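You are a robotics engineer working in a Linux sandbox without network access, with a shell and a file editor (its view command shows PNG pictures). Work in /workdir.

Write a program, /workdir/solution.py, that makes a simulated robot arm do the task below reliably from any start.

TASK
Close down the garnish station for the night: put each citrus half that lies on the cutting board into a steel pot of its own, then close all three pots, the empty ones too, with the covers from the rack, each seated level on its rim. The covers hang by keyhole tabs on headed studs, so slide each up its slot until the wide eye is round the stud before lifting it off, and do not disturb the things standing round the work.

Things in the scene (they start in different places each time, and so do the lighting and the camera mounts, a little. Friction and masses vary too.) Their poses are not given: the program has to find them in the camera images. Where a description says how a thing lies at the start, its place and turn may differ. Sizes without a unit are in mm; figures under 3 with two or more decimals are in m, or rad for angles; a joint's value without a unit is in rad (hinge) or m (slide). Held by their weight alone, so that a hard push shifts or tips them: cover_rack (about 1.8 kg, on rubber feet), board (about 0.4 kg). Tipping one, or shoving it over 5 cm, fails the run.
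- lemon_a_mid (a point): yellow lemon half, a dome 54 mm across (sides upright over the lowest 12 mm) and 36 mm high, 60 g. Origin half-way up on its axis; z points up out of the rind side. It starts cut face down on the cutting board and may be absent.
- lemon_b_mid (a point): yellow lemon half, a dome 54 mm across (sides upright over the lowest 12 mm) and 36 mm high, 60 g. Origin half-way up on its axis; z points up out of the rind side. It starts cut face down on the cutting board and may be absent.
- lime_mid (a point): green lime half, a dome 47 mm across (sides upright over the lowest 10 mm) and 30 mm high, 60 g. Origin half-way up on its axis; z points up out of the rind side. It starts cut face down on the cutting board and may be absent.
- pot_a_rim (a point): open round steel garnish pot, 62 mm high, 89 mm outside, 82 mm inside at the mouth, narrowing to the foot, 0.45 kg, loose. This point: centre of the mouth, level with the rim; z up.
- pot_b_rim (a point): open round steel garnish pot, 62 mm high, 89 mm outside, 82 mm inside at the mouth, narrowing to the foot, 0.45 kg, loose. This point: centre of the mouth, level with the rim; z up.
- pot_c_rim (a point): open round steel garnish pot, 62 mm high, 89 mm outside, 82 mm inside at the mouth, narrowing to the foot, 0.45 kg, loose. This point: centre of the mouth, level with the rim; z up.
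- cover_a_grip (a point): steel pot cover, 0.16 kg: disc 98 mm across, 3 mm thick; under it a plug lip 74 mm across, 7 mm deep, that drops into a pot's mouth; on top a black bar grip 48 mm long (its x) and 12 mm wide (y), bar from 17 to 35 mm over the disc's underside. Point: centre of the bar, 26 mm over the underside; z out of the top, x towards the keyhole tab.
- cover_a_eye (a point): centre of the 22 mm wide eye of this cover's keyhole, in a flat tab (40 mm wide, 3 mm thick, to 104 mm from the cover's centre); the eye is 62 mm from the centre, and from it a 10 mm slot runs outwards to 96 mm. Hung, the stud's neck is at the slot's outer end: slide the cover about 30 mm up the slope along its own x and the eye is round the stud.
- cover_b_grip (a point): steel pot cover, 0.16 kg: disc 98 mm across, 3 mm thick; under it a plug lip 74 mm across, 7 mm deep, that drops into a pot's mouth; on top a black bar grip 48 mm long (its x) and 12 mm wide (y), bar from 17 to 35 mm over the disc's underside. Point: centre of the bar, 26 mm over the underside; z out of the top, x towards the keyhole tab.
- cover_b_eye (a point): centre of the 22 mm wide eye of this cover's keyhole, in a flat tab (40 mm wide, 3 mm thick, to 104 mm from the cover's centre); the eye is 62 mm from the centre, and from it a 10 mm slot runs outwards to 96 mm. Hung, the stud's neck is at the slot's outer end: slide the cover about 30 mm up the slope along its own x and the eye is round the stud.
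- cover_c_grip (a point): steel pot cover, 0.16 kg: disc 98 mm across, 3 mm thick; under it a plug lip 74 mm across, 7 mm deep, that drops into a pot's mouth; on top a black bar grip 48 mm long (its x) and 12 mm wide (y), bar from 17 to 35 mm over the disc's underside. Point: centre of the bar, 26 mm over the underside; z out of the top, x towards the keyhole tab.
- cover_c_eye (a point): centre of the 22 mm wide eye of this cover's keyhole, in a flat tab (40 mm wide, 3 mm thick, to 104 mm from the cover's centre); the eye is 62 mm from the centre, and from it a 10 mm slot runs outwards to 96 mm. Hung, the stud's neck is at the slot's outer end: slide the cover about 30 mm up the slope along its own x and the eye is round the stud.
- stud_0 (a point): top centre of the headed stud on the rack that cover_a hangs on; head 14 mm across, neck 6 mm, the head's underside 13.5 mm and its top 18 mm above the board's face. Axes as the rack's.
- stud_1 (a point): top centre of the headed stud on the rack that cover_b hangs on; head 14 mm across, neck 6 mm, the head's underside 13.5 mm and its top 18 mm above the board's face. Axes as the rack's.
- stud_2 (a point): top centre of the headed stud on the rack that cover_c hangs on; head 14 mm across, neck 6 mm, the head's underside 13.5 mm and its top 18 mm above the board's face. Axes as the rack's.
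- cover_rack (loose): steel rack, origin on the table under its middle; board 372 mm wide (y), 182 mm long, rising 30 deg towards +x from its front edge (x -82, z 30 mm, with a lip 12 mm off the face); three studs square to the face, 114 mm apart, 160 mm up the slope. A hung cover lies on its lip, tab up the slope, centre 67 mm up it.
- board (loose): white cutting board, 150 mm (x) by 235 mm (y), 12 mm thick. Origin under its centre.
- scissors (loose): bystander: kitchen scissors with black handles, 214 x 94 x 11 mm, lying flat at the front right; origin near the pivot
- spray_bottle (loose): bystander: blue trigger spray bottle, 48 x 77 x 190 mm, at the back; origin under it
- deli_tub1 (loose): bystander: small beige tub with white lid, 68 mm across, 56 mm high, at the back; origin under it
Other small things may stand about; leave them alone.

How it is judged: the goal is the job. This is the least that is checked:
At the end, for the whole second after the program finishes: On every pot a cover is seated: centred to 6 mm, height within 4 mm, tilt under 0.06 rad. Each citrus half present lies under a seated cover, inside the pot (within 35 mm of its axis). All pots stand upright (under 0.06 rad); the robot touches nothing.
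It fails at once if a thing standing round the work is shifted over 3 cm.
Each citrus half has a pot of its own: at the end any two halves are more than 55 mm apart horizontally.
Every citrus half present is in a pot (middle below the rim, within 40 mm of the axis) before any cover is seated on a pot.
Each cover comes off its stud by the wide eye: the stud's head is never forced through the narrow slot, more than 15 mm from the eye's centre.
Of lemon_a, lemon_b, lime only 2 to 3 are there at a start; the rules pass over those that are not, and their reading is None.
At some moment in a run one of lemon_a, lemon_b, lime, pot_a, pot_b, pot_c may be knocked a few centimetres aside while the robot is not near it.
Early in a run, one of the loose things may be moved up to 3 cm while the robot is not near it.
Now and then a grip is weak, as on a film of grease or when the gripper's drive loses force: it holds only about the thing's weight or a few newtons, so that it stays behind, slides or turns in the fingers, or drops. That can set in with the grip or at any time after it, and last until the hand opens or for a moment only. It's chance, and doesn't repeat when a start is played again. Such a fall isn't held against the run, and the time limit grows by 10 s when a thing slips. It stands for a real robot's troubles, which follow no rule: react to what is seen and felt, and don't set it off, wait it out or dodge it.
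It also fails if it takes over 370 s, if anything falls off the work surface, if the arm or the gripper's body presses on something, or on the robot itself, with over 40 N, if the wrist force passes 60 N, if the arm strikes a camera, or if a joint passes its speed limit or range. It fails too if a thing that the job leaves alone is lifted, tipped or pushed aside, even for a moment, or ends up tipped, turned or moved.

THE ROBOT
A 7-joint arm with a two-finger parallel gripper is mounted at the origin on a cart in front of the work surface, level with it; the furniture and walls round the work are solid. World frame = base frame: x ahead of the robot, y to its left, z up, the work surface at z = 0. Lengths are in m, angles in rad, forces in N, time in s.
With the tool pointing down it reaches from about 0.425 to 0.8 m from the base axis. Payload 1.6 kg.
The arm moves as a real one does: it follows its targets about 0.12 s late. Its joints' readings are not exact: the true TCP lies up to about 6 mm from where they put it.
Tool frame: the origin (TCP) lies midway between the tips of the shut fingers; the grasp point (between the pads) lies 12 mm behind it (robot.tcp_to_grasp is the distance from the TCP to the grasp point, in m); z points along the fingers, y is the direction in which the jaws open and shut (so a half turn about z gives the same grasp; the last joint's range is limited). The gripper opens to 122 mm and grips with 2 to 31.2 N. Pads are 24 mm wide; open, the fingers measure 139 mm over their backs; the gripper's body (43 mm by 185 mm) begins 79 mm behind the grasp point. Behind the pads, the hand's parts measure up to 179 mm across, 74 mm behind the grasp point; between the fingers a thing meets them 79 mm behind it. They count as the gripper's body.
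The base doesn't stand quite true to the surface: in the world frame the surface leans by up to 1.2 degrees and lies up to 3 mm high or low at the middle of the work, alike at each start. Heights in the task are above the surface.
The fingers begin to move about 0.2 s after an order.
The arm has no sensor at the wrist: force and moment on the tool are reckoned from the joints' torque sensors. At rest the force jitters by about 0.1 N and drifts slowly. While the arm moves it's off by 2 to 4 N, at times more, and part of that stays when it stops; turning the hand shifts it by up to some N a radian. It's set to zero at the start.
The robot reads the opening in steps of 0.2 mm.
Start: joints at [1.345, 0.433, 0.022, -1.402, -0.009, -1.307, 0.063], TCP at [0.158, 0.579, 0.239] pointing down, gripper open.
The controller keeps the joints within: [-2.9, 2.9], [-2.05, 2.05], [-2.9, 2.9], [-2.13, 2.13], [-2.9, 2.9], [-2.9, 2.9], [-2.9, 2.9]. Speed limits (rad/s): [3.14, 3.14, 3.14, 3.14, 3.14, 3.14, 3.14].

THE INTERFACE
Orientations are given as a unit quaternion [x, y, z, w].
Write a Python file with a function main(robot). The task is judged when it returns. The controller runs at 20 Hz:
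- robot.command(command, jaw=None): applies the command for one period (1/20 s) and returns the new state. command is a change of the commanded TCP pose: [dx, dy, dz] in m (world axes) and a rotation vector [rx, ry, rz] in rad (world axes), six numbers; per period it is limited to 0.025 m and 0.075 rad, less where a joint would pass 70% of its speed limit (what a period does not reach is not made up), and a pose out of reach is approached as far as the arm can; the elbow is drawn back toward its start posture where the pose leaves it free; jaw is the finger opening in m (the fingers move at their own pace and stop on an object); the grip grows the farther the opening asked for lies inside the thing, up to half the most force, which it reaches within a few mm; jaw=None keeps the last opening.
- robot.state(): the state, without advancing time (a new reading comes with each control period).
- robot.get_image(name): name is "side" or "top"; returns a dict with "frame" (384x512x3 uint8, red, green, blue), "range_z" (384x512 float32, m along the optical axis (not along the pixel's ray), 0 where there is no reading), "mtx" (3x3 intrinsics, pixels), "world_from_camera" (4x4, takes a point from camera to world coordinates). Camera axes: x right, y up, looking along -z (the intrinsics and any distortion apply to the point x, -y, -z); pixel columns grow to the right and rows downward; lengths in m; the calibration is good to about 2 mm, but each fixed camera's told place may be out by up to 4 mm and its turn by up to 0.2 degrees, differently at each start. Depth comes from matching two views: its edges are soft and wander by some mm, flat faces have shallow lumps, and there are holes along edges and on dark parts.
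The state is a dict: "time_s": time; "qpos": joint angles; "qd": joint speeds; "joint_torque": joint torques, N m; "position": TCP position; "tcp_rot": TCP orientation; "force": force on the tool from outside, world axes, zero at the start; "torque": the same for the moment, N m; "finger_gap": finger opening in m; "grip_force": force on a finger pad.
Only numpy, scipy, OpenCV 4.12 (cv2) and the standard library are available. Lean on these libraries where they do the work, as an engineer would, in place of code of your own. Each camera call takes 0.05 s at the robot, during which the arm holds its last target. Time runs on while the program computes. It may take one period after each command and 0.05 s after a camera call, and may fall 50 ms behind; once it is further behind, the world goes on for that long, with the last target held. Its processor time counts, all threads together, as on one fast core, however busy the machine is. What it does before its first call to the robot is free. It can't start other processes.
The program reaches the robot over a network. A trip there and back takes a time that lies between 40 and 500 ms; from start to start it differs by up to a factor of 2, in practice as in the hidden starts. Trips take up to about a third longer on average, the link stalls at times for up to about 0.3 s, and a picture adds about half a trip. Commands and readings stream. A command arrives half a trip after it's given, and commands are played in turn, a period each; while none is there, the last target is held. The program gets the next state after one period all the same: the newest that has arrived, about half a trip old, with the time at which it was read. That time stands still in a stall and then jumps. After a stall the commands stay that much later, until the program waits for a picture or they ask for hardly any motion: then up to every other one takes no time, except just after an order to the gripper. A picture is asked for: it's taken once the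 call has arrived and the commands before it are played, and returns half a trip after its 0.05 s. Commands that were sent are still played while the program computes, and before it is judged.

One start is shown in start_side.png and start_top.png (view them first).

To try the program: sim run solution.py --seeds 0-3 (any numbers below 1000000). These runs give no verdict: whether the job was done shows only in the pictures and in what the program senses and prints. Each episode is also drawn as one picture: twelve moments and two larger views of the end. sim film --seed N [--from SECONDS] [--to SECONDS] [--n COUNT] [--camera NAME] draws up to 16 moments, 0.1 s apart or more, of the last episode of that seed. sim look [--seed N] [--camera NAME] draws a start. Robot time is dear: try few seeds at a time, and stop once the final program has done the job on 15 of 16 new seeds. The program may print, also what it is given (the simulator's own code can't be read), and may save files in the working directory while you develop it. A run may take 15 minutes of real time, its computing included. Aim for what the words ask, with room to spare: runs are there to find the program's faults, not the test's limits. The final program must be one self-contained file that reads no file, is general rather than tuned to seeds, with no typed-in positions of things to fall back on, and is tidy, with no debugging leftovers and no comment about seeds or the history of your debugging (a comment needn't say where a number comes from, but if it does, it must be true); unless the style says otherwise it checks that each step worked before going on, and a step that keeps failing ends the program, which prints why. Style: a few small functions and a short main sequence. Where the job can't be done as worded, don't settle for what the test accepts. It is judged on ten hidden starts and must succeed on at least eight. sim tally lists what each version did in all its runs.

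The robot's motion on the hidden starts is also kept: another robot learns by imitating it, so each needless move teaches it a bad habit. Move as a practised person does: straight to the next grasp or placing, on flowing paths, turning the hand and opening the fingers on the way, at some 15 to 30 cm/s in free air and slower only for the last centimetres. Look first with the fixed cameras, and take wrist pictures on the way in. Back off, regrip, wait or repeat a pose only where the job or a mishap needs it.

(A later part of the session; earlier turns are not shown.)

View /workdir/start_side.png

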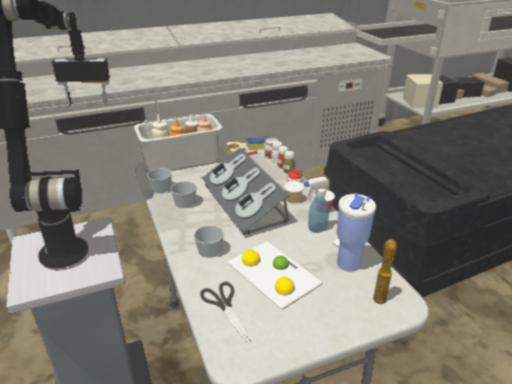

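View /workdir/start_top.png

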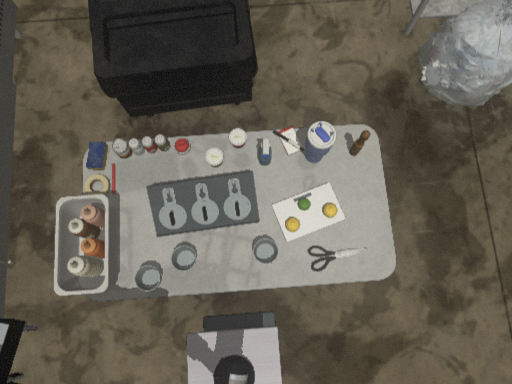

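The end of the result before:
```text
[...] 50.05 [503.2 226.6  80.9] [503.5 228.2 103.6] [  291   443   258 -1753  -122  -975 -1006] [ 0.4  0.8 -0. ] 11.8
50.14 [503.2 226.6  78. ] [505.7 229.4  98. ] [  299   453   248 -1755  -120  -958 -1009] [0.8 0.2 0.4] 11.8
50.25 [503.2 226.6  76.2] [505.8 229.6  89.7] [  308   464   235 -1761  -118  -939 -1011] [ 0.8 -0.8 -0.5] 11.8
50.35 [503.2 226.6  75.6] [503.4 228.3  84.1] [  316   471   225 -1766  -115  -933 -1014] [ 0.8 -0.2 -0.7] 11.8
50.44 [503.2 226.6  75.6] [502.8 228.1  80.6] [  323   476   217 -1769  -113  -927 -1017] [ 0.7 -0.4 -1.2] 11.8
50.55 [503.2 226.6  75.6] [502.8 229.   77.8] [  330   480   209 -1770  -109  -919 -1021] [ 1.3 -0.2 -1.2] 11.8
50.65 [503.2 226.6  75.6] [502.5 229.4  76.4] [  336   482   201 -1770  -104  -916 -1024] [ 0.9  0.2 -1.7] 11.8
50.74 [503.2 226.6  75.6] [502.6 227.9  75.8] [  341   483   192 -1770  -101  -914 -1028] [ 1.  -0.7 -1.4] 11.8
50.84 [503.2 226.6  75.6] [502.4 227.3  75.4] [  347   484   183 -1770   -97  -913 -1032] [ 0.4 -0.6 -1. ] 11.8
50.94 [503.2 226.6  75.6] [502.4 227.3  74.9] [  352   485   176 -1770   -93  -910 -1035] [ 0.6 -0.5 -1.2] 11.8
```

```bash
cd /workdir && sed -n 1,480p solution.py
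```

```bash
cd /workdir && sed -n 481,1000p solution.py; cat ed.py dev.py
```

```text
"""Close down the garnish station: citrus halves into the pots, covers from the rack onto them.

Things are found roughly by depth and colour, then exactly by fitting their known outlines to
the edges in both fixed cameras. The hand's body is fitted in the same way in every picture,
which corrects the cameras' poses into the frame of the arm's own readings.
Poses are 4x4 matrices; lengths are in m.
"""
from collections import namedtuple
from copy import copy
from itertools import product

import cv2
import numpy as np
from scipy import ndimage
from scipy.optimize import least_squares
from scipy.spatial import KDTree
from scipy.spatial.transform import Rotation

cv2.setNumThreads(1)

PERIOD = 0.05
BOTH = ("top", "side")
REACH = (0.33, 0.82)                    # ring round the base in which things are looked for

POT_HEIGHT, POT_MOUTH, POT_FLOOR = 0.062, 0.041, 0.0335      # the last two are inner radii
BAR_HEIGHT, BAR_WIDTH, PLUG_DEPTH = 0.026, 0.012, 0.007
EYE = 0.062                             # from a cover's centre to the centre of its eye
STUD_PITCH, STUD_UP, HUNG_UP = 0.114, 0.160, 0.067
FINGER_THICKNESS, FINGER_WIDTH = 0.0085, 0.024

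Citrus = namedtuple("Citrus", "radius height upright hues")
LEMON = Citrus(0.027, 0.036, 0.012, (20, 33))
LIME = Citrus(0.0235, 0.030, 0.010, (34, 60))
RIND, FLESH = 100, 62                   # least colour saturation of each


class Setback(Exception):
    """A step did not work; the job goes on from what is then seen."""


class Failure(Exception):
    """The job cannot be finished."""


# ---------------------------------------------------------------- geometry

def pose(x=0.0, y=0.0, z=0.0, rx=0.0, ry=0.0, rz=0.0):
    """Pose from a position and a rotation vector."""
    matrix = np.eye(4)
    matrix[:3, :3] = cv2.Rodrigues(np.array([rx, ry, rz], float))[0]
    matrix[:3, 3] = x, y, z
    return matrix


def coordinates(frame):
    return np.r_[frame[:3, 3], cv2.Rodrigues(frame[:3, :3])[0].ravel()]


def place(frame, points):
    return points @ frame[:3, :3].T + frame[:3, 3]


def local(frame, points):
    return (points - frame[:3, 3]) @ frame[:3, :3]


def relative(frame, other):
    return np.linalg.solve(frame, other)


def apart(a, b):
    """Horizontal distance between two poses."""
    return np.linalg.norm(a[:2, 3] - b[:2, 3])


def heading(frame):
    return np.arctan2(frame[1, 0], frame[0, 0])


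def span(half, step):
    return np.arange(-round(half / step), round(half / step) + 1) * step


def moves(x=(0,), y=(0,), z=(0,), rx=(0,), ry=(0,), rz=(0,)):
    """All combinations of the given shifts and turns, as an array of poses."""
    grid = np.array(list(product(x, y, z, rx, ry, rz)), float)
    result = np.tile(np.eye(4), (len(grid), 1, 1))
    result[:, :3, :3] = Rotation.from_rotvec(grid[:, 3:]).as_matrix()
    result[:, :3, 3] = grid[:, :3]
    return result


def in_reach(points):
    radius = np.hypot(points[..., 0], points[..., 1])
    return (radius > REACH[0]) & (radius < REACH[1]) & (points[..., 0] > REACH[0])


def fit_plane(points, tolerance):
    """Coefficients of z = a x + b y + c, heedless of points far off the plane."""
    design = np.c_[points[:, :2], np.ones(len(points))]
    return least_squares(lambda c: design @ c - points[:, 2], [0, 0, np.median(points[:, 2])],
                         jac=lambda c: design.copy(), loss="cauchy", f_scale=tolerance).x


def on_plane(plane, x, y, height=0.0, yaw=0.0):
    """Pose standing square on a plane, `height` above it at (x, y)."""
    normal = np.array([-plane[0], -plane[1], 1.0])
    frame = pose(x, y, plane @ (x, y, 1) + height)
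    frame[:3, :3] = Rotation.align_vectors([normal], [[0, 0, 1]])[0].as_matrix()
    return frame @ pose(rz=yaw)


# ---------------------------------------------------------------- outlines
# A shape maps the camera's position in a thing's own frame to the outline seen from there:
# one row per sample, holding the point, a second point along the outline, a third on its
# brighter side, and the kind of feature.

STEP, RIDGE, EITHER = 0, 1, 2           # dark to bright; a bright line; a step either way


def outline(corners, centre, bright_inside, kind=STEP):
    """Samples along a chain of corners that runs round `centre`."""
    along = np.r_[0, np.cumsum(np.linalg.norm(np.diff(corners, axis=0), axis=1))]
    stops = np.arange(0.002, along[-1], 0.004)
    points, ahead = (np.stack([np.interp(s, along, c) for c in corners.T], 1)
                     for s in (stops, stops + 1e-4))
    bright = points + (centre - points) * (0.01 if bright_inside else -0.01)
    return np.c_[points, ahead, bright, np.full(len(points), kind)]


def placed_outline(frame, rows):
    return np.c_[place(frame, rows[:, :9].reshape(-1, 3)).reshape(-1, 9), rows[:, 9]]


def silhouette(vertices, eye, bright_inside):
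    """Outline of the convex body that the vertices span."""
    centre = vertices.mean(0)
    axes = np.linalg.svd((centre - eye)[None])[2]
    rays = (vertices - eye) @ axes.T
    hull = cv2.convexHull(np.float32(rays[:, 1:] / rays[:, :1]), returnPoints=False).ravel()
    return outline(vertices[np.r_[hull, hull[0]]], centre, bright_inside)


def arc(radius, z, middle=0.0, half=np.pi):
    angles = middle + np.linspace(-half, half, 37)
    return np.c_[radius * np.cos(angles), radius * np.sin(angles), np.full(len(angles), z)]


def box(half_x, half_y, low, high):
    return np.array(list(product((-half_x, half_x), (-half_y, half_y), (low, high))))


BAR = box(0.024, 0.0055, 0.018, 0.034)


def hand_shape(eye):
    """The gripper's black body and the light plate on its back, in the hand's frame."""
    plate = box(0.0187, 0.0861, 0.172, 0.172)[[0, 2, 6, 4, 0]]
    return np.r_[silhouette(box(0.0215, 0.0925, 0.099, 0.172), eye, False),
                 outline(plate, plate[:4].mean(0), True)]


def pot_shape(eye):
    """From above, the inner edge of the rim; from the side, the near rim and the flanks."""
    towards, centre = np.arctan2(eye[1], eye[0]), np.zeros(3)
    lean = np.hypot(eye[0], eye[1]) / eye[2]
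    if lean < 0.6:
        wall_shows = np.arccos(np.clip(-0.06 / max(lean, 1e-3), -1, 1))
        return outline(arc(POT_MOUTH, 0, towards + np.pi, wall_shows), centre, False)
    parts = [outline(arc(0.0428, 0, towards, 1.1), centre, False, RIDGE)]
    for side in (-1, 1):
        flank = np.array([[0, side * 0.0433, -0.006], [0, side * 0.0385, -0.045]])
        parts.append(outline(place(pose(rz=towards), flank), centre, False))
    return np.vstack(parts)


def citrus_shape(kind):
    rises = np.linspace(0, np.pi / 2, 7)
    foot = -kind.height / 2
    rings = [arc(kind.radius * np.cos(a),
                 foot + kind.upright + (kind.height - kind.upright) * np.sin(a)) for a in rises]
    vertices = np.vstack([arc(kind.radius, foot), *rings])
    return lambda eye: silhouette(vertices, eye, False)


def cover_shape(eye, kind=STEP):
    """Disc, tab and bar; the origin is the centre of the disc's underside."""
    top = 0.003
    tab = np.array([[0.048, -0.0195, top], [0.098, -0.0195, top], [0.104, -0.014, top],
                    [0.104, 0.014, top], [0.098, 0.0195, top], [0.048, 0.0195, top]])
    bar = silhouette(BAR, eye, False)
    return np.r_[outline(arc(0.0483, top, np.pi, 2.65), np.array([0, 0, top]), True, kind),
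                 outline(tab, np.array([EYE, 0, top]), True, kind), bar]


def about_bar(offsets):
    """Offsets of a cover taken about the middle of its bar."""
    return pose(z=BAR_HEIGHT) @ offsets @ pose(z=-BAR_HEIGHT)


def free_cover_shape(eye):
    """A cover away from the dark rack, where its surroundings may be the brighter."""
    return cover_shape(eye, EITHER)


FACE = pose(x=-0.082, z=0.030, ry=-np.radians(30))      # the rack's face, from its front edge


def on_rack(slot, up):
    """Pose in the rack's frame of a cover lying on the face, `up` the slope below a stud."""
    return FACE @ pose(up, (slot - 1) * STUD_PITCH, PLUG_DEPTH)


def rack_shape(slots):
    frames = [on_rack(slot, HUNG_UP) for slot in slots]
    return lambda eye: np.vstack([placed_outline(f, cover_shape(local(f, eye))) for f in frames])


# ---------------------------------------------------------------- cameras

Edges = namedtuple("Edges", "camera points pixels normals")     # points in the thing's frame
FIXED = 1e-5                            # spread of a pose parameter that is not fitted
EDGE_NOISE = 1.5                        # pixels; generous, since neighbouring edges err alike


def misfit(edges, frame):
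    """How far, in pixels, measured edges lie from the outline of a thing at `frame`."""
    pixels = edges.camera.project(place(frame, edges.points))[0]
    return ((pixels - edges.pixels) * edges.normals).sum(1)


def joined(many):
    """Several sets of edges from one camera as one."""
    return Edges(many[0].camera, *(np.vstack(column) for column in list(zip(*many))[1:]))


def adjust(residuals, start, sigma, softness):
    """A robust Gauss-Newton step for six pose parameters with a prior spread about zero."""
    errors = residuals(start)
    weights = 1 / np.hypot(1, errors / softness) / EDGE_NOISE
    slopes = np.stack([(residuals(start + 1e-4 * axis) - errors) / 1e-4 if spread > FIXED
                       else 0 * errors for axis, spread in zip(np.eye(6), sigma)], 1)
    return start - np.linalg.lstsq(np.r_[weights[:, None] * slopes, np.diag(np.reciprocal(sigma))],
                                   np.r_[weights * errors, start / sigma])[0]


class Camera:
    """A fixed camera whose told pose is corrected by sightings of the hand."""

    def __init__(self, image):
        self.mtx = image["mtx"]
        self.told = self.frame = image["world_from_camera"]
        self.correction = np.zeros(6)
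        self.sightings = []

    def project(self, points):
        """Pixels and depths of world points."""
        seen = local(self.frame, points) * (1, -1, -1)
        return (seen / seen[..., 2:]) @ self.mtx[:2].T, seen[..., 2]

    def rays(self, pixels):
        """World directions through pixels, each of unit depth."""
        seen = np.c_[pixels, np.ones(len(pixels))] @ np.linalg.inv(self.mtx).T
        return seen * (1, -1, -1) @ self.frame[:3, :3].T

    def calibrate(self, view, hand):
        def residuals(correction):
            self.frame = self.told @ pose(*correction)
            return misfit(evidence, np.eye(4))

        for reach in (1.75, 1.25) if self.sightings else (3.5, 2.5, 1.5, 1.25):
            edges = view.edges(hand_shape, hand, reach)[0]
            edges = edges._replace(points=place(hand, edges.points))
            evidence = joined(self.sightings + [edges])
            self.correction = adjust(residuals, self.correction, [0.004] * 3 + [0.003] * 3,
                                     reach / 3)
            self.frame = self.told @ pose(*self.correction)
        self.sightings.append(edges)


class View:
    """One picture, in linear light so that blur does not shift its edges."""
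    LINEAR = np.float32((np.arange(256) / 255) ** 2.2)

    def __init__(self, camera, image):
        self.camera, self.rgb, self.depth = camera, image["frame"], image["range_z"]
        red, green, blue = cv2.split(cv2.LUT(self.rgb, self.LINEAR))
        self.grey = cv2.GaussianBlur((red + green + blue) / 3, (3, 3), 0.6)
        self.blue = cv2.GaussianBlur(blue, (3, 3), 0.6)      # citrus is dark in it, however lit
        self.nearest = cv2.erode(np.where(self.depth > 0, self.depth, np.float32(9)), None)

    def points(self, mask):
        """World points of the masked pixels that have a depth."""
        rows, columns = np.nonzero(mask & (self.depth > 0))
        rays = self.camera.rays(np.c_[columns, rows])
        return self.camera.frame[:3, 3] + rays * self.depth[rows, columns, None]

    def hides(self, points, margin=0.085):
        """Whether something stands well in front of each point."""
        pixels, depth = self.camera.project(points)
        return sample(self.nearest, pixels[None], cv2.INTER_NEAREST)[0] < depth - margin

    def trace(self, shape, frame, offsets=np.eye(4)):
        """A shape's outline, its pixels and its normals, which point to the brighter side."""
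        rows = shape(local(frame, self.camera.frame[:3, 3]))
        if offsets.ndim == 2:
            rows = rows[~self.hides(place(frame, rows[:, :3]))]
        else:
            rows = rows[::len(rows) // 60 + 1]
        frames = frame @ offsets
        world = rows[:, :9].reshape(-1, 3) @ frames[..., :3, :3].swapaxes(-1, -2)
        pixels = self.camera.project(world + frames[..., None, :3, 3])[0]
        at, ahead, bright = pixels[..., 0::3, :], pixels[..., 1::3, :], pixels[..., 2::3, :]
        normals = (ahead - at)[..., ::-1] * (1, -1)
        normals *= (np.sign(((bright - at) * normals).sum(-1))
                    / (np.linalg.norm(normals, axis=-1) + 1e-12))[..., None]
        return rows, at, normals

    def contrast(self, channel, kinds, pixels, normals):
        """Strength of the expected feature at each pixel, and the brightness there."""
        image, gap = getattr(self, channel), np.where(kinds == RIDGE, 1.5, 0.6)[:, None]
        dark, middle, bright = (sample(image, pixels + s * gap * normals) for s in (-1, 0, 1))
        step = np.where(kinds == EITHER, abs(bright - dark), bright - dark)
        return np.where(kinds == RIDGE, middle - (dark + bright) / 2, step), middle + 0.02

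    def scores(self, shape, frame, offsets, channel):
        """For each offset of `frame`, how well the outline lies on edges, from 0 to 1."""
        rows, pixels, normals = self.trace(shape, frame, offsets)
        strength, level = self.contrast(channel, rows[:, 9], pixels, normals)
        strength = np.maximum(strength, 0)
        return (strength / (strength + 0.2 * level)).mean(1)

    def edges(self, shape, frame, reach, channel="grey"):
        """The edges within `reach` pixels of the outline, and how many samples are in sight."""
        rows, pixels, normals = self.trace(shape, frame)
        if not len(rows):
            return Edges(self.camera, rows[:, :3], pixels, normals), 0
        steps = span(reach, 0.125)
        strength, level = self.contrast(channel, rows[:, 9],
                                        pixels + steps[:, None, None] * normals, normals)
        peak, each = strength.argmax(0), np.arange(len(rows))
        found = (peak > 0) & (peak < len(steps) - 1) & ((strength / level)[peak, each] > 0.07)
        pixels = pixels + steps[peak, None] * normals
        return Edges(self.camera, rows[found, :3], pixels[found], normals[found]), len(rows)


def sample(image, pixels, method=cv2.INTER_CUBIC):
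    return cv2.remap(image, np.float32(pixels), None, method, borderMode=cv2.BORDER_REPLICATE)


class Thing:
    """A rigid thing with a known outline, and the edges measured since it last moved."""
    channel = "grey"
    kept = slice(-2, None)              # which of a camera's pictures remain as evidence

    def __init__(self, shape, frame, sigma):
        self.shape, self.frame, self.sigma = shape, frame, sigma
        self.evidence = {}
        self.lost = False

    def support(self, views):
        """Share of the outline in sight that lies on an edge; NaN if too little is in sight."""
        found = [v.edges(self.shape, self.frame, 1.25, self.channel) for v in views]
        in_sight = sum(count for _, count in found)
        close = sum((abs(misfit(edges, self.frame)) < 0.7).sum() for edges, _ in found)
        return close / in_sight if in_sight >= 20 else np.nan

    def search(self, views, offsets):
        """Start afresh from the offset that suits the pictures best."""
        scores = sum(v.scores(self.shape, self.frame, offsets, self.channel) for v in views)
        self.frame, self.evidence = self.frame @ offsets[scores.argmax()], {}

    def refine(self, views=(), prior=None):
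        """Fit the pose to the old and the new edges, within `sigma` of the prior pose."""
        def residuals(change):
            frame = prior @ pose(*change)
            return np.concatenate([[], *(misfit(edges, frame) for edges in evidence)])

        prior = self.frame if prior is None else prior
        change = coordinates(relative(prior, self.frame)) * (np.array(self.sigma) > FIXED)
        old = [joined(many) for many in self.evidence.values()]
        for reach in (2.5, 1.75, 1.25, 1.25) if views else (2.5, 1.25):
            fresh = [v.edges(self.shape, self.frame, reach, self.channel)[0] for v in views]
            evidence = old + fresh
            change = adjust(residuals, change, self.sigma, reach / 3)
            self.frame = prior @ pose(*change)
        for edges in fresh:
            if len(edges.points) >= 20:
                self.evidence[edges.camera] = [*self.evidence.get(edges.camera, ()), edges][self.kept]


# ---------------------------------------------------------------- the things

KNOCKS = moves(span(0.14, 0.004), span(0.14, 0.004))
NUDGES = moves(span(0.036, 0.004), span(0.036, 0.004), rz=span(0.1, 0.05))
NEARBY = moves(span(0.012, 0.003), span(0.012, 0.003), span(0.009, 0.003))


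class Pot(Thing):
    def __init__(self, frame):
        super().__init__(pot_shape, frame, [0.02, 0.02, 0.004, FIXED, FIXED, FIXED])
        self.filled = False
        self.cover = None

    def reopen(self):
        """Count the pot as open, and as needing to be seen afresh."""
        self.cover, self.lost, self.evidence = None, True, {}

    def holds(self, point):
        x, y, z = local(self.frame, point)
        return np.hypot(x, y) < POT_MOUTH and z < 0


class Fruit(Thing):
    channel = "blue"

    def __init__(self, kind, frame):
        super().__init__(citrus_shape(kind), frame, [0.02, 0.02, 0.004, FIXED, FIXED, FIXED])
        self.kind = kind


class Rack(Thing):
    kept = slice(3)

    def __init__(self, frame):
        super().__init__(rack_shape(range(3)), frame, [0.02, 0.02, 0.004, FIXED, FIXED, 0.05])

    def stud_through(self, frame):
        """Where a stud passes through the keyhole of a cover at `frame`, in the cover's axes."""
        for slot in range(3):
            x, y, z = relative(frame, self.frame @ on_rack(slot, STUD_UP))[:3, 3]
            if 0.045 < x < 0.102 and abs(y) < 0.015 and abs(z) < 0.008:
                return np.array([x, y])
        return None


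class Cover(Thing):
    def __init__(self, frame, slot=None, tilt=0.02):
        super().__init__(free_cover_shape, frame, [0.01, 0.01, 0.006, tilt, tilt, 0.1])
        self.slot = slot                # the stud it hangs on until it is first touched


# ---------------------------------------------------------------- the scene

class Scene:
    """Where everything is, kept up to date by `look`."""

    def __init__(self, robot):
        self.robot, self.arm = robot, Arm(robot)
        images = {name: robot.get_image(name) for name in BOTH}
        self.cameras = {name: Camera(image) for name, image in images.items()}
        self.first = self.views = [View(self.cameras[n], image) for n, image in images.items()]
        self.pots, self.covers, self.rack = [], [], None
        self.loose, self.lookalikes, self.fruit_count = [], [], 3
        self.find_table()
        top = self.first[0]
        self.add_fruit([(top, *spot) for spot in self.citrus_spots(top, RIND)], [top])
        self.fruit_count = len(self.loose)
        if self.fruit_count < 2:
            raise Failure("fewer than two citrus halves were found")

    def height(self, points):
        return points[..., 2] - points[..., :2] @ self.table[:2] - self.table[2]

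    def depth_points(self, view, mask):
        """Masked points of a view, less the error that its depth makes on the table."""
        points = view.points(mask)
        error = self.depth_tables[view.camera] - self.table
        points[:, 2] -= points[:, :2] @ error[:2] + error[2]
        return points

    def standing(self, view, low, high, mask=True):
        """A view's points between two heights over the table, in front of the robot."""
        points = self.depth_points(view, mask & (view.depth < 2.0))
        height = self.height(points)
        return points[(height > low) & (height < high) & (points[:, 0] > REACH[0] - 0.05)]

    def find_table(self):
        """The table's plane as each camera's depth has it, and what stands or lies on it."""
        top = self.first[0]
```

```text
        sparse = np.zeros(top.depth.shape, bool)
        sparse[::4, ::4] = True
        self.depth_tables = {}
        for view in self.first:
            points = view.points(sparse)
            points = points[in_reach(points) & (abs(points[:, 2]) < 0.03)]
            self.depth_tables[view.camera] = fit_plane(points, 0.003)
        self.table = np.mean(list(self.depth_tables.values()), 0)
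        flat = self.standing(top, -0.015, 0.03, top.rgb.max(2) < 70)
        flat[:, 2] += 0.02 - self.height(flat)
        self.clutter = np.r_[self.standing(top, 0.03, 0.45)[::2], flat]

    def find_pots(self):
        """Rings at rim height in the depth, confirmed and placed by their outlines."""
        cell = 0.004
        points = np.vstack([self.standing(view, 0.03, 0.07) for view in self.first])
        xs, ys = np.arange(0, REACH[1], cell), np.arange(-REACH[1], REACH[1], cell)
        taken = np.minimum(np.histogram2d(points[:, 0], points[:, 1], (xs, ys))[0], 1)
        radius = np.hypot(*np.mgrid[-16:17, -16:17]) * cell
        ring = (abs(radius - 0.04) < 0.006) - 1.5 * (radius < 0.028) - (abs(radius - 0.058) < 0.006)
        score = cv2.filter2D(taken, -1, ring)
        peaks = np.argwhere((score == ndimage.maximum_filter(score, 31)) & (score > 15))
        for i, j in sorted(peaks, key=lambda peak: -score[tuple(peak)]):
            pot = Pot(on_plane(self.table, xs[i] + cell / 2, ys[j] + cell / 2, POT_HEIGHT))
            pot.search(self.first, NEARBY)
            pot.refine(self.first)
            if (in_reach(pot.frame[:3, 3]) and pot.support(self.first) > 0.55
                    and all(apart(pot.frame, other.frame) > 0.08 for other in self.pots)):
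                self.pots.append(pot)
            if len(self.pots) == 3:
                return
        raise Failure(f"only {len(self.pots)} pots were found")

    def find_rack(self):
        """The largest broad slope in the depth, placed by the outlines of its covers."""
        top = self.first[0]
        height = np.zeros(top.depth.shape)
        height[top.depth > 0] = self.height(self.depth_points(top, True))
        raised = np.uint8((height > 0.03) & (height < 0.135))
        for operation, size in (cv2.MORPH_CLOSE, 3), (cv2.MORPH_OPEN, 21):
            raised = cv2.morphologyEx(raised, operation, np.ones((size, size)))
        labels, count = ndimage.label(raised)
        if not count:
            raise Failure("the rack was not found")
        face = max((top.points(labels == i + 1) for i in range(count)),
                   key=lambda points: in_reach(points).sum())
        plane = fit_plane(face[::4], 0.005)
        middle = face[abs(face[:, :2] @ plane[:2] + plane[2] - face[:, 2]) < 0.015].mean(0)
        self.rack = Rack(on_plane(self.table, *middle[:2], yaw=np.arctan2(plane[1], plane[0])))
        self.rack.search([top], moves(span(0.028, 0.004), span(0.04, 0.004), rz=span(0.05, 0.025)))
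        self.rack.refine(self.first)
        if not self.rack.support(self.first) > 0.45:
            raise Failure("the covers were not found on the rack")
        self.covers = [Cover(self.rack.frame @ on_rack(slot, HUNG_UP), slot) for slot in range(3)]

    def survey(self):
        """Place pots and rack in the first pictures, once the cameras have been corrected."""
        self.find_table()
        self.find_pots()
        self.level_table()
        self.find_rack()
        for fruit in self.loose:
            fruit.search(self.first, NEARBY)
            fruit.refine(self.first)
        for thing in self.pots + self.loose:
            self.clutter = self.clutter[np.hypot(*local(thing.frame, self.clutter).T[:2]) > 0.065]
        off_rack = (abs(local(self.rack.frame, self.clutter)[:, :2]) > (0.095, 0.2)).any(1)
        self.clutter = self.clutter[off_rack]
        self.lookalikes = [spot for view in self.first for _, spot in self.citrus_spots(view)
                           if all(apart(pose(*spot), f.frame) > 0.06 for f in self.loose)]

    def level_table(self):
        """Take the table's height from the rims, which two cameras place better than depth does."""
        rims = np.array([pot.frame[:3, 3] for pot in self.pots])
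        self.table[2] += np.median(self.height(rims)) - POT_HEIGHT

    def upright(self, frame, height):
        return on_plane(self.table, *frame[:2, 3], height, heading(frame))

    def follow(self, thing, height, offsets, plausible=lambda moved: True):
        """Update a thing that stands on the table and may have been moved. False if not seen."""
        thing.refine(prior=self.upright(thing.frame, height))
        support = thing.support(self.views)
        if support < 0.55 and not thing.support(self.views[:1]) > 0.7:
            moved = copy(thing)
            moved.search(self.views, offsets)
            moved.refine(self.views)
            if not (moved.support(self.views) > max(0.55, support + 0.15) and plausible(moved)):
                return False
            thing.frame, thing.evidence = moved.frame, moved.evidence
        elif support > 0:
            thing.refine(self.views, self.upright(thing.frame, height))
        return support >= 0

    def absent(self, pot, frame):
        """Whether the side camera's depth, which shadows do not upset, misses a pot's near wall."""
        side = self.views[-1]
        if side.camera is not self.cameras["side"]:
            return False
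        eye = side.camera.frame[:3, 3]
        x, y, _ = local(frame, eye)
        wall = place(frame, np.vstack([arc(0.041, -0.02, np.arctan2(y, x), 0.8),
                                       arc(0.039, -0.035, np.arctan2(y, x), 0.8)]))
        pixels, expected = side.camera.project(wall)
        depth = sample(side.depth, pixels[None], cv2.INTER_NEAREST)[0]
        usable = (depth > 0) & ~side.hides(wall)
        seen = eye + side.camera.rays(pixels) * depth[:, None]
        for other in self.pots:
            if other is not pot:
                usable &= (np.hypot(*local(other.frame, seen).T[:2]) > 0.06) | (depth > expected)
        return usable.sum() > 30 and np.median(abs(depth - expected)[usable]) > 0.025

    def clear_of(self, thing, others):
        """The knocks that do not carry a thing into one of the others."""
        places = [other.frame[:2, 3] for other in others if other is not thing]
        return KNOCKS[KDTree(places).query((thing.frame @ KNOCKS)[:, :2, 3])[0] > 0.075]

    def track_pot(self, pot):
        """Follow an open pot. Once lost it stays so until the top camera has seen it clearly."""
        gone = self.absent(pot, pot.frame)

        def plausible(moved):
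            return not self.absent(pot, moved.frame) and (
                gone or apart(moved.frame, pot.frame) < 0.02 or moved.support(self.views[:1]) > 0.72)

        seen = self.follow(pot, POT_HEIGHT, self.clear_of(pot, self.pots), plausible)
        if pot.lost:
            pot.lost = not (len(self.views) == 2 and pot.support(self.views[:1]) > 0.65)
        else:
            pot.lost = gone and not seen

    def sits_on(self, cover, pot):
        """Whether a cover lies level at rim height, as it can only with its lip in the mouth."""
        level = Cover(self.upright(cover.frame, POT_HEIGHT))
        level.refine(self.views)
        rise = self.height(level.frame[:3, 3]) - POT_HEIGHT
        return (apart(level.frame, pot.frame) < 0.025 and -0.004 < rise < 0.0017
                and level.support(self.views) > cover.support(self.views) - 0.12)

    def track_closed_pot(self, pot, judge):
        """Follow a closed pot by its cover. If `judge`, a cover that is not seated is lost."""
        seen = Cover(self.upright(pot.cover.frame, POT_HEIGHT))
        gone = self.absent(pot, pot.frame) or seen.support(self.views) < 0.3
        if gone:
            seen.search(self.views, self.clear_of(pot.cover, self.covers))
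        seen.refine(self.views)
        if seen.support(self.views) > 0.5:
            pot.cover.frame = seen.frame
            if apart(seen.frame, pot.frame) > 0.015:
                pot.frame, pot.evidence = self.upright(seen.frame, POT_HEIGHT), {}
            hidden = any(v.hides(place(seen.frame, BAR)).any() for v in self.views)
            gone = judge and not hidden and not self.sits_on(seen, pot)
        if gone and judge:
            pot.cover.lost = True
            pot.reopen()

    def track_rack(self):
        hung = [cover for cover in self.covers if cover.slot is not None]
        self.rack.refine(prior=self.upright(self.rack.frame, 0))
        if hung:
            self.rack.shape = rack_shape([cover.slot for cover in hung])
            self.follow(self.rack, 0, NUDGES)
        for cover in hung:
            cover.frame = self.rack.frame @ on_rack(cover.slot, HUNG_UP)

    def citrus_spots(self, view, saturation=FLESH):
        """Kind and rough middle of each citrus-coloured patch over the table."""
        hsv = cv2.cvtColor(view.rgb, cv2.COLOR_RGB2HSV)
        for kind in (LEMON, LIME):
            mask = cv2.inRange(hsv, (kind.hues[0], saturation, 40), (kind.hues[1], 255, 255))
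            _, labels, stats, _ = cv2.connectedComponentsWithStats(mask)
            for label in np.flatnonzero(stats[1:, cv2.CC_STAT_AREA] > 25) + 1:
                points = self.depth_points(view, labels == label)
                if len(points) > 10:
                    spot = np.median(points, 0)
                    ray = spot - view.camera.frame[:3, 3]
                    spot += 0.22 * kind.radius * ray / np.linalg.norm(ray)
                    if in_reach(spot) and -0.01 < self.height(spot) < 0.13:
                        yield kind, spot

    def missing_fruit(self):
        return (self.fruit_count - len(self.loose) - sum(pot.filled for pot in self.pots)
                - isinstance(self.arm.holding, Fruit))

    def track_fruit(self):
        """Update which pots hold a half, and where the other halves lie."""
        spots = [(view, kind, spot) for view in self.views for kind, spot in self.citrus_spots(view)
                 if not (self.arm.holding and apart(pose(*spot), self.arm.hand) < 0.045)
                 and all(np.linalg.norm(spot - other) > 0.05 for other in self.lookalikes)]
        for pot in self.pots:
            if any(pot.holds(spot) for *_, spot in spots):
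                pot.filled = True
            elif pot.filled and not pot.cover and self.in_full_view(pot, self.views[0]):
                pot.filled = False
        self.loose = [fruit for fruit in self.loose if self.still_there(fruit, spots)]
        if self.missing_fruit() > 0:
            self.add_fruit([(view, kind, spot) for view, kind, spot in spots
                            if not any(pot.holds(spot) for pot in self.pots)], self.views)

    def still_there(self, fruit, spots):
        fruit.refine()
        if fruit.support(self.views) > 0.4:
            fruit.refine(self.views)
            return True
        middle = fruit.frame[:3, 3]
        if all(view.hides(middle[None], 0.04) for view in self.views):
            return True
        return not fruit.evidence and any(np.linalg.norm(s - middle) < 0.025 for *_, s in spots)

    def add_fruit(self, spots, views):
        """Take the likeliest spots for the missing halves; one that has rolled fits no outline."""
        found = []
        for view, kind, spot in spots:
            rough = on_plane(self.table, *spot[:2], max(self.height(spot), kind.height / 2))
            fruit = Fruit(kind, rough)
            fruit.search(views, NEARBY if len(views) == 2 else NEARBY[NEARBY[:, 2, 3] == 0])
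            fruit.refine(views)
            support = fruit.support(views)
            if support > 0.6:
                found.append((support, fruit))
            elif (self.pots and view.camera is self.cameras["top"]
                  and not view.hides(place(rough, arc(0.035, 0))).any()):
                found.append((0, Fruit(kind, rough)))
        for _, fruit in sorted(found, key=lambda pair: -pair[0]):
            if self.missing_fruit() > 0 and all(apart(fruit.frame, f.frame) > 0.035
                                                for f in self.loose):
                self.loose.append(fruit)

    def in_full_view(self, pot, view):
        floor = place(pot.frame, np.r_[arc(0.04, 0), arc(0.02, -0.03)])
        return (view.camera is self.cameras["top"] and not view.hides(floor).any()
                and pot.support([view]) > 0.7)

    def bars(self, top):
        """Rough poses of covers, from the black bars in the top view and the depth round them."""
        around = cv2.morphologyEx(top.grey, cv2.MORPH_CLOSE, np.ones((11, 11)))
        _, labels, stats, centres = cv2.connectedComponentsWithStats(
            np.uint8(top.grey < 0.3 * around), connectivity=4)
        rows, columns = np.indices(labels.shape)
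        for label in np.flatnonzero(abs(stats[:, cv2.CC_STAT_AREA] - 70) < 50):
            bar = labels == label
            pixels = np.argwhere(bar)[:, ::-1]
            width, length = sorted(cv2.minAreaRect(np.float32(pixels))[1])
            if not (7 < length < 18 and 1.5 < width < 8):
                continue
            disc = np.hypot(columns - centres[label, 0], rows - centres[label, 1]) < 11
            points = self.depth_points(top, disc & ~ndimage.binary_dilation(bar, iterations=2))
            if len(points) < 60 or not in_reach(points.mean(0)):
                continue
            plane = fit_plane(points, 0.004)
            if not -0.005 < self.height(points.mean(0)) < 0.12 or np.hypot(*plane[:2]) > 2:
                continue
            level = on_plane(plane, *points.mean(0)[:2]) @ pose(z=BAR_HEIGHT - 0.005)
            eye = local(level, top.camera.frame[:3, 3])
            rays = top.camera.rays(pixels) @ level[:3, :3]
            flat = (eye - rays * eye[2] / rays[:, 2:])[:, :2]
            along = np.linalg.svd(flat - flat.mean(0), full_matrices=False)[2][0]
            yield level @ pose(*flat.mean(0), -BAR_HEIGHT, rz=np.arctan2(along[1], along[0]))

    def find_cover(self, cover):
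        """Look all over the table for a cover that has got away."""
        offsets = about_bar(moves(span(0.004, 0.004), z=span(0.008, 0.004), rx=span(0.24, 0.08),
                                  ry=span(0.24, 0.08), rz=span(0.08, 0.08)))
        best = 0.5
        for frame in self.bars(self.views[0]):
            if any(np.linalg.norm((frame - other.frame)[:3, 3]) < 0.03
                   for other in self.covers if not other.lost and other is not cover):
                continue
            for yaw in (0, np.pi):
                trial = Cover(frame @ pose(rz=yaw), tilt=0.08)
                trial.search(self.views, offsets)
                trial.refine(self.views)
                if trial.support(self.views) > best:
                    best = trial.support(self.views)
                    cover.frame, cover.lost = trial.frame.copy(), False
        sunk = -self.height(place(cover.frame, arc(0.049, 0))).min()
        cover.frame[2, 3] += max(sunk, 0)

    def look(self, names=BOTH, judge=False):
        """Take pictures where the arm stands, correct the cameras and update the scene."""
        self.arm.hold(0.1)
        shots = [(name, self.robot.get_image(name), self.arm.read()) for name in names]
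        self.views = [View(self.cameras[name], image) for name, image, _ in shots]
        for view, (_, _, hand) in zip(self.views, shots):
            view.camera.calibrate(view, hand)
        if not self.pots:
            self.survey()
        for pot in self.pots:
            if not pot.cover:
                self.track_pot(pot)
            elif len(names) == 2:
                self.track_closed_pot(pot, judge)
        self.level_table()
        self.track_fruit()
        self.track_rack()
        if len(names) == 2:
            self.arm.target = self.arm.read()

    def obstacles(self, but=None):
        """Points on the tops of all things except one."""
        parts = [self.clutter]
        parts += [place(self.upright(f.frame, self.height(f.frame[:3, 3])),
                        arc(f.kind.radius, f.kind.height / 2)) for f in self.loose if f is not but]
        parts += [place(pot.frame, arc(0.049, 0.003)) for pot in self.pots if pot is not but]
        parts += [place(c.frame, cover_shape(np.array([0, 0, 1.0]))[:, :3])
                  for c in self.covers if c is not but and c is not self.arm.holding]
        if self.rack:
            face = np.array(list(product(np.linspace(0, 0.182, 14), span(0.186, 0.0124), [0.0])))
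            face[face[:, 0] == 0, 2] = 0.012
            parts.append(place(self.rack.frame @ FACE, face))
        return np.vstack(parts)


# ---------------------------------------------------------------- the arm

FAST, MEDIUM, SLOW = 0.28, 0.13, 0.05   # m/s
TURN_RATE = 1.1                         # rad/s
SMOOTHING = np.convolve(np.ones(5), np.ones(4)) / 20        # rounds corners, eases speed changes
FLIP = np.diag([1.0, -1.0, -1.0])       # the hand's frame is the tool's, with z towards the wrist
SHOULDER, WRIST, FOLDED = np.array([0, 0, 0.204]), 0.306, 0.447     # FOLDED: least span of the two


class Arm:
    def __init__(self, robot):
        self.robot = robot
        self.target = self.read()
        self.jaw = self.state["finger_gap"]
        self.holding, self.held_width = None, 0.0

    def read(self):
        """The hand's pose according to the newest readings."""
        self.state = self.robot.state()
        self.hand = pose(*self.state["position"])
        self.hand[:3, :3] = Rotation.from_quat(self.state["tcp_rot"]).as_matrix() @ FLIP
        return self.hand

    def step(self, frame):
        turn = cv2.Rodrigues(frame[:3, :3] @ self.target[:3, :3].T)[0].ravel()
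        self.robot.command(np.r_[frame[:3, 3] - self.target[:3, 3], turn], self.jaw)
        self.target = frame
        self.read()

    def hold(self, seconds):
        for _ in range(round(seconds / PERIOD)):
            self.step(self.target)

    def grip(self, thing, width):
        self.jaw, self.holding, self.held_width = max(width - 0.025, 0), thing, width
        self.hold(0.35)

    def release(self, opening):
        self.jaw, self.holding = opening, None
        self.hold(0.3)

    def check_hold(self):
        """Raise a setback if the fingers have closed on nothing."""
        if self.holding and self.state["finger_gap"] < 0.7 * self.held_width:
            self.holding.lost, self.holding = True, None
            raise Setback("the thing slipped from the fingers")

    def move(self, legs, jaw=None, blocked=lambda: False):
        """Flow through (pose, speed) legs; the jaw changes after the first. False if blocked."""
        knots = np.array([coordinates(self.target)] + [coordinates(frame) for frame, _ in legs])
        steps = np.diff(knots, axis=0)
        times = np.r_[0, np.cumsum(np.maximum(
            np.linalg.norm(steps[:, :3], axis=1) / [speed for _, speed in legs],
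            np.linalg.norm(steps[:, 3:], axis=1) / TURN_RATE) + 1e-6)]
        margin = len(SMOOTHING) - 1
        clock = np.arange(1 - margin, np.ceil(times[-1] / PERIOD) + margin + 1) * PERIOD
        path = np.stack([np.convolve(np.interp(clock, times, k), SMOOTHING, "valid")
                         for k in knots.T], 1)
        for count, point in enumerate(path):
            if jaw is not None and count * PERIOD >= times[1]:
                self.jaw = jaw
            self.step(pose(*point))
            self.check_hold()
            if blocked():
                return False
        return True

    def force_guard(self, limit, near, radius=0.05):
        """A test for the force changing by more than `limit` while the hand is near a pose."""
        start = self.state["force"]

        def exceeded():
            nonlocal start
            if np.linalg.norm((self.hand - near)[:3, 3]) > radius:
                start = self.state["force"]
            return np.linalg.norm(self.state["force"] - start) > limit

        return exceeded

    def settle(self):
        """Hold until the delayed readings show that the hand has come down as far as it will."""
        for _ in range(20):
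            before = self.state
            self.step(self.target)
            fresh = self.state["time_s"] > before["time_s"]
            gap = self.hand[2, 3] - self.target[2, 3]
            still = abs(self.state["position"][2] - before["position"][2]) < 0.0002
            if gap < 0.001 or (fresh and still and gap < 0.01):
                return


# ---------------------------------------------------------------- planning

def room(points, frame, half_x, half_y, bottom):
    """Distance from a footprint round `frame` to the nearest point that reaches above `bottom`."""
    near = local(frame, points)
    near = near[near[:, 2] > bottom]
    return np.hypot(*np.maximum(abs(near[:, :2]) - (half_x, half_y), 0).T).min(initial=1.0)


def best_turn(scene, thing, frame, parts=(), grip=np.eye(4)):
    """The hand's pose for `frame` turned about its z, that turns least and leaves room.

    Each part is its pose in the hand, its footprint, and the room that it wants.
    """
    points = scene.obstacles(thing)
    points = points[np.linalg.norm(points[:, :2] - frame[:2, 3], axis=1) < 0.2]
    body = (np.eye(4), (0.0215, 0.0925, 0.068), 0.03)
    preferred = np.clip(heading(scene.arm.target), -0.8, 0.8)

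    def cost(hand):
        crowding = sum(max(0, 1 - room(points, hand @ offset, *footprint) / wanted)
                       for offset, footprint, wanted in (body, *parts))
        return 6 * crowding + abs(heading(hand) - preferred)

    hands = [frame @ pose(rz=yaw) @ grip for yaw in span(np.pi, 0.1)]
    return min((hand for hand in hands if abs(heading(hand)) < 1.6), key=cost)


def within_reach(hand):
    """The hand's pose, leant outwards if the elbow could not fold far enough for it."""
    x, y = hand[:2, 3] / np.linalg.norm(hand[:2, 3])
    leant = hand.copy()
    for angle in np.arange(0, 0.3, 0.01):
        leant[:3, :3] = pose(rx=-y * angle, ry=x * angle)[:3, :3] @ hand[:3, :3]
        if np.linalg.norm(place(leant, np.array([0, 0, WRIST])) - SHOULDER) > FOLDED:
            break
    return leant


def route(scene, start, goal):
    """Legs of an arc on which the hand and its load clear everything."""
    points = scene.obstacles()
    load = {Fruit: 0.01, Cover: 0.022}.get(type(scene.arm.holding), 0.0)
    first, last = coordinates(start), coordinates(goal)

    def clear(*fractions):
        line = first[:2] + np.linspace(*fractions, 12)[:, None] * (last - first)[:2]
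        distance = KDTree(line).query(points[:, :2], distance_upper_bound=0.125)[0]
        return max(points[distance < 0.07, 2].max(initial=0.02) + load,
                   points[distance < 0.125, 2].max(initial=0) - 0.085) + 0.025

    def at(fraction, height):
        point = first + fraction * (last - first)
        point[2] = max(point[2], height)
        return pose(*point)

    cruise = clear(0, 1) + 0.005
    return [(at(0, clear(0, 0.2) - 0.01), 0.15), (at(0.25, cruise), FAST), (at(0.75, cruise), FAST),
            (at(0.97, clear(0.8, 1) - 0.015), FAST), (goal, MEDIUM)]


def travel(scene, goal, jaw=None):
    scene.arm.move(route(scene, scene.arm.target, goal), jaw)


def aside(scene, frame, side=1):
    """A pose to the left (or right) of a place, off the cameras' lines of sight to it."""
    holding = scene.arm.holding
    azimuth = np.arctan2(frame[1, 3], frame[0, 3]) + 0.5 * side
    if holding and azimuth > 0.7:       # a load stays over the table
        azimuth -= 1.0
    azimuth = np.clip(azimuth, -0.9, 1.2)
    return pose(0.5 * np.cos(azimuth), 0.5 * np.sin(azimuth), 0.17 if holding else 0.24,
                rz=np.clip(heading(scene.arm.target), -1, 1))


def hover_over(scene, pot, hover, lead=(), blocked=lambda: False, quick=False):
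    """Carry the load to `hover()` until a look from there shows the pot below. False if blocked."""
    arm = scene.arm
    for attempt in range(6):
        goal = aside(scene, pot.frame, (-1) ** (attempt // 2)) if pot.lost else hover()
        if not arm.move([*lead, *route(scene, lead[-1][0] if lead else arm.target, goal)],
                        blocked=blocked):
            return False
        lead, blocked = (), lambda: False
        scene.look(("side",) if quick and not pot.lost else BOTH)
        arm.check_hold()
        if not pot.lost and apart(goal, hover()) < 0.015:
            return True
    raise Failure("a pot can no longer be found")


# ---------------------------------------------------------------- the citrus

def citrus_grasp(scene, fruit):
    """The fingertips on the top of the half's upright sides, and the opening to come in with."""
    opening = 2 * fruit.kind.radius + 0.026
    fingers = (np.eye(4), (FINGER_WIDTH / 2, opening / 2 + FINGER_THICKNESS, 0.0), 0.015)
    height = scene.height(fruit.frame[:3, 3]) - fruit.kind.height / 2 + fruit.kind.upright - 0.002
    tips = scene.upright(fruit.frame, max(height, 0.012))
    return within_reach(best_turn(scene, fruit, tips, [fingers])), opening


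def pick_citrus(scene, fruit):
    arm = scene.arm
    grasp, opening = citrus_grasp(scene, fruit)
    travel(scene, grasp @ pose(z=0.07), opening)
    scene.look(("side",) if len(fruit.evidence) == 2 else BOTH)
    if fruit not in scene.loose:
        raise Setback("a citrus half was no longer where it had been")
    grasp, _ = citrus_grasp(scene, fruit)
    if not arm.move([(grasp @ pose(z=0.05), MEDIUM), (grasp @ pose(z=0.012), MEDIUM), (grasp, SLOW)],
                    blocked=arm.force_guard(12, grasp)):
        scene.loose.remove(fruit)
        raise Setback("the fingers met something on the way down")
    scene.loose.remove(fruit)
s=open('/workdir/solution.py').read()
def rep(a,b):
    global s
    assert s.count(a)==1,(s.count(a),a)
    s=s.replace(a,b)
def cut(a,b,new):
    global s
    i=s.index(a); j=s.index(b,i); s=s[:i]+new+s[j:]
def save(): open('/workdir/solution.py','w').write(s)
import sys, pickle, time, traceback, os, importlib.util
import numpy as np
np.set_printoptions(precision=1,suppress=True,linewidth=170)
spec=importlib.util.spec_from_file_location('sol','/workdir/solution.py'); sol=importlib.util.module_from_spec(spec); spec.loader.exec_module(sol)
class Rec:
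    def __init__(s,r): s.r=r; s.log=[]; s.tcp_to_grasp=r.tcp_to_grasp; s.scene=None; s.key=None; s.hook=None
    def command(s,c,jaw=None):
        if s.hook and s.scene: jaw=s.hook(s,jaw)
        st=s.r.command(c,jaw); s.log.append(('cmd',np.array(c),jaw,st,s.scene.arm.target if s.scene else None)); return st
    def state(s): return s.r.state()
    def get_image(s,n):
        im=s.r.get_image(n); s.log.append(('img',n,dict(im,range_z=(im['range_z']*5000).clip(0,65535).astype('u2')),s.r.state()))
        if s.key is None: s.key='%.5f'%im['world_from_camera'][0,3]
        return im
def mm(f): return sol.coordinates(f)*1e3
def main(robot,hook=None):
    r=Rec(robot); r.hook=hook; old=sol.Scene.look; last={}
    def look(self,*a,**k):
        r.scene=self; old(self,*a,**k)
        r.log.append(('look',dict(pots=[p.frame for p in self.pots],rack=self.rack.frame,loose=[f.frame for f in self.loose],cams={n:c.frame for n,c in self.cameras.items()},covers=[c.frame for c in self.covers],target=self.arm.target,table=self.table.copy(),dt={n:self.depth_tables[c] for n,c in self.cameras.items()})))
        o=''
        for n,t in list(zip('abc',self.pots))+[('R',self.rack)]:
            if n not in last or np.linalg.norm(t.frame[:3,3]-last[n])>0.0025: o+=' %s%s'%(n,t.frame[:3,3]*1e3)
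            last[n]=t.frame[:3,3]
            if getattr(t,'lost',0): o+=' LOST'+n
        st=(len(self.loose),[int(p.filled) for p in self.pots])
        if o or st!=last.get('st'): print('t%.1f'%self.arm.state['time_s'],o,'loose',*[f.frame[:3,3]*1e3 for f in self.loose],st[1])
        last['st']=st
    sol.Scene.look=look
    os_=sol.on_stud
    def on_stud(scene,cover,exp):
        os_(scene,cover,exp); st=scene.rack.stud_through(cover.frame); print('  t%.1f stud'%scene.arm.state['time_s'],None if st is None else (st-(sol.EYE,0))*1e3,end='')
    sol.on_stud=on_stud
    mg=sol.measure_grip
    def measure_grip(scene,grip):
        g=mg(scene,grip)
        if g is not grip: print('  regrip',mm(g@np.linalg.inv(grip)),end='')
        return g
    sol.measure_grip=measure_grip
    lc=sol.lower_cover
    def lower_cover(scene,pot,seat):
        s0=scene.arm.state; ok=lc(scene,pot,seat); s=scene.arm.state; print('  lowered',ok,'%.1fs'%(s['time_s']-s0['time_s']),'df',s['force']-s0['force'],'dp',(s['position']-scene.arm.target[:3,3])*1e3,'yaw %.1f'%sol.heading(seat)); return ok
    sol.lower_cover=lower_cover
    so=sol.Scene.sits_on
    def sits_on(self,cover,pot):
        ok=so(self,cover,pot); e=sol.relative(self.upright(pot.frame,sol.POT_HEIGHT),cover.frame)
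        if e[:2,3]@e[:2,3]<.001: print('   seat','abc'[self.pots.index(pot)],'' if ok else 'NO',e[:3,3]*1e3,'%.3f'%np.arccos(e[2,2]),'%.2f'%cover.support(self.views),end=';'); return ok
    sol.Scene.sits_on=sits_on
    try: sol.main(r)
    except Exception: print(traceback.format_exc())
    finally:
        print('key',r.key); 
        n=0
        for i,l in enumerate(r.log):
            n+=l[0]=='img'
            if n>62: break
        pickle.dump(r.log[:i+1],open('/workdir/data/run_%s.pkl'%r.key,'wb'))
```

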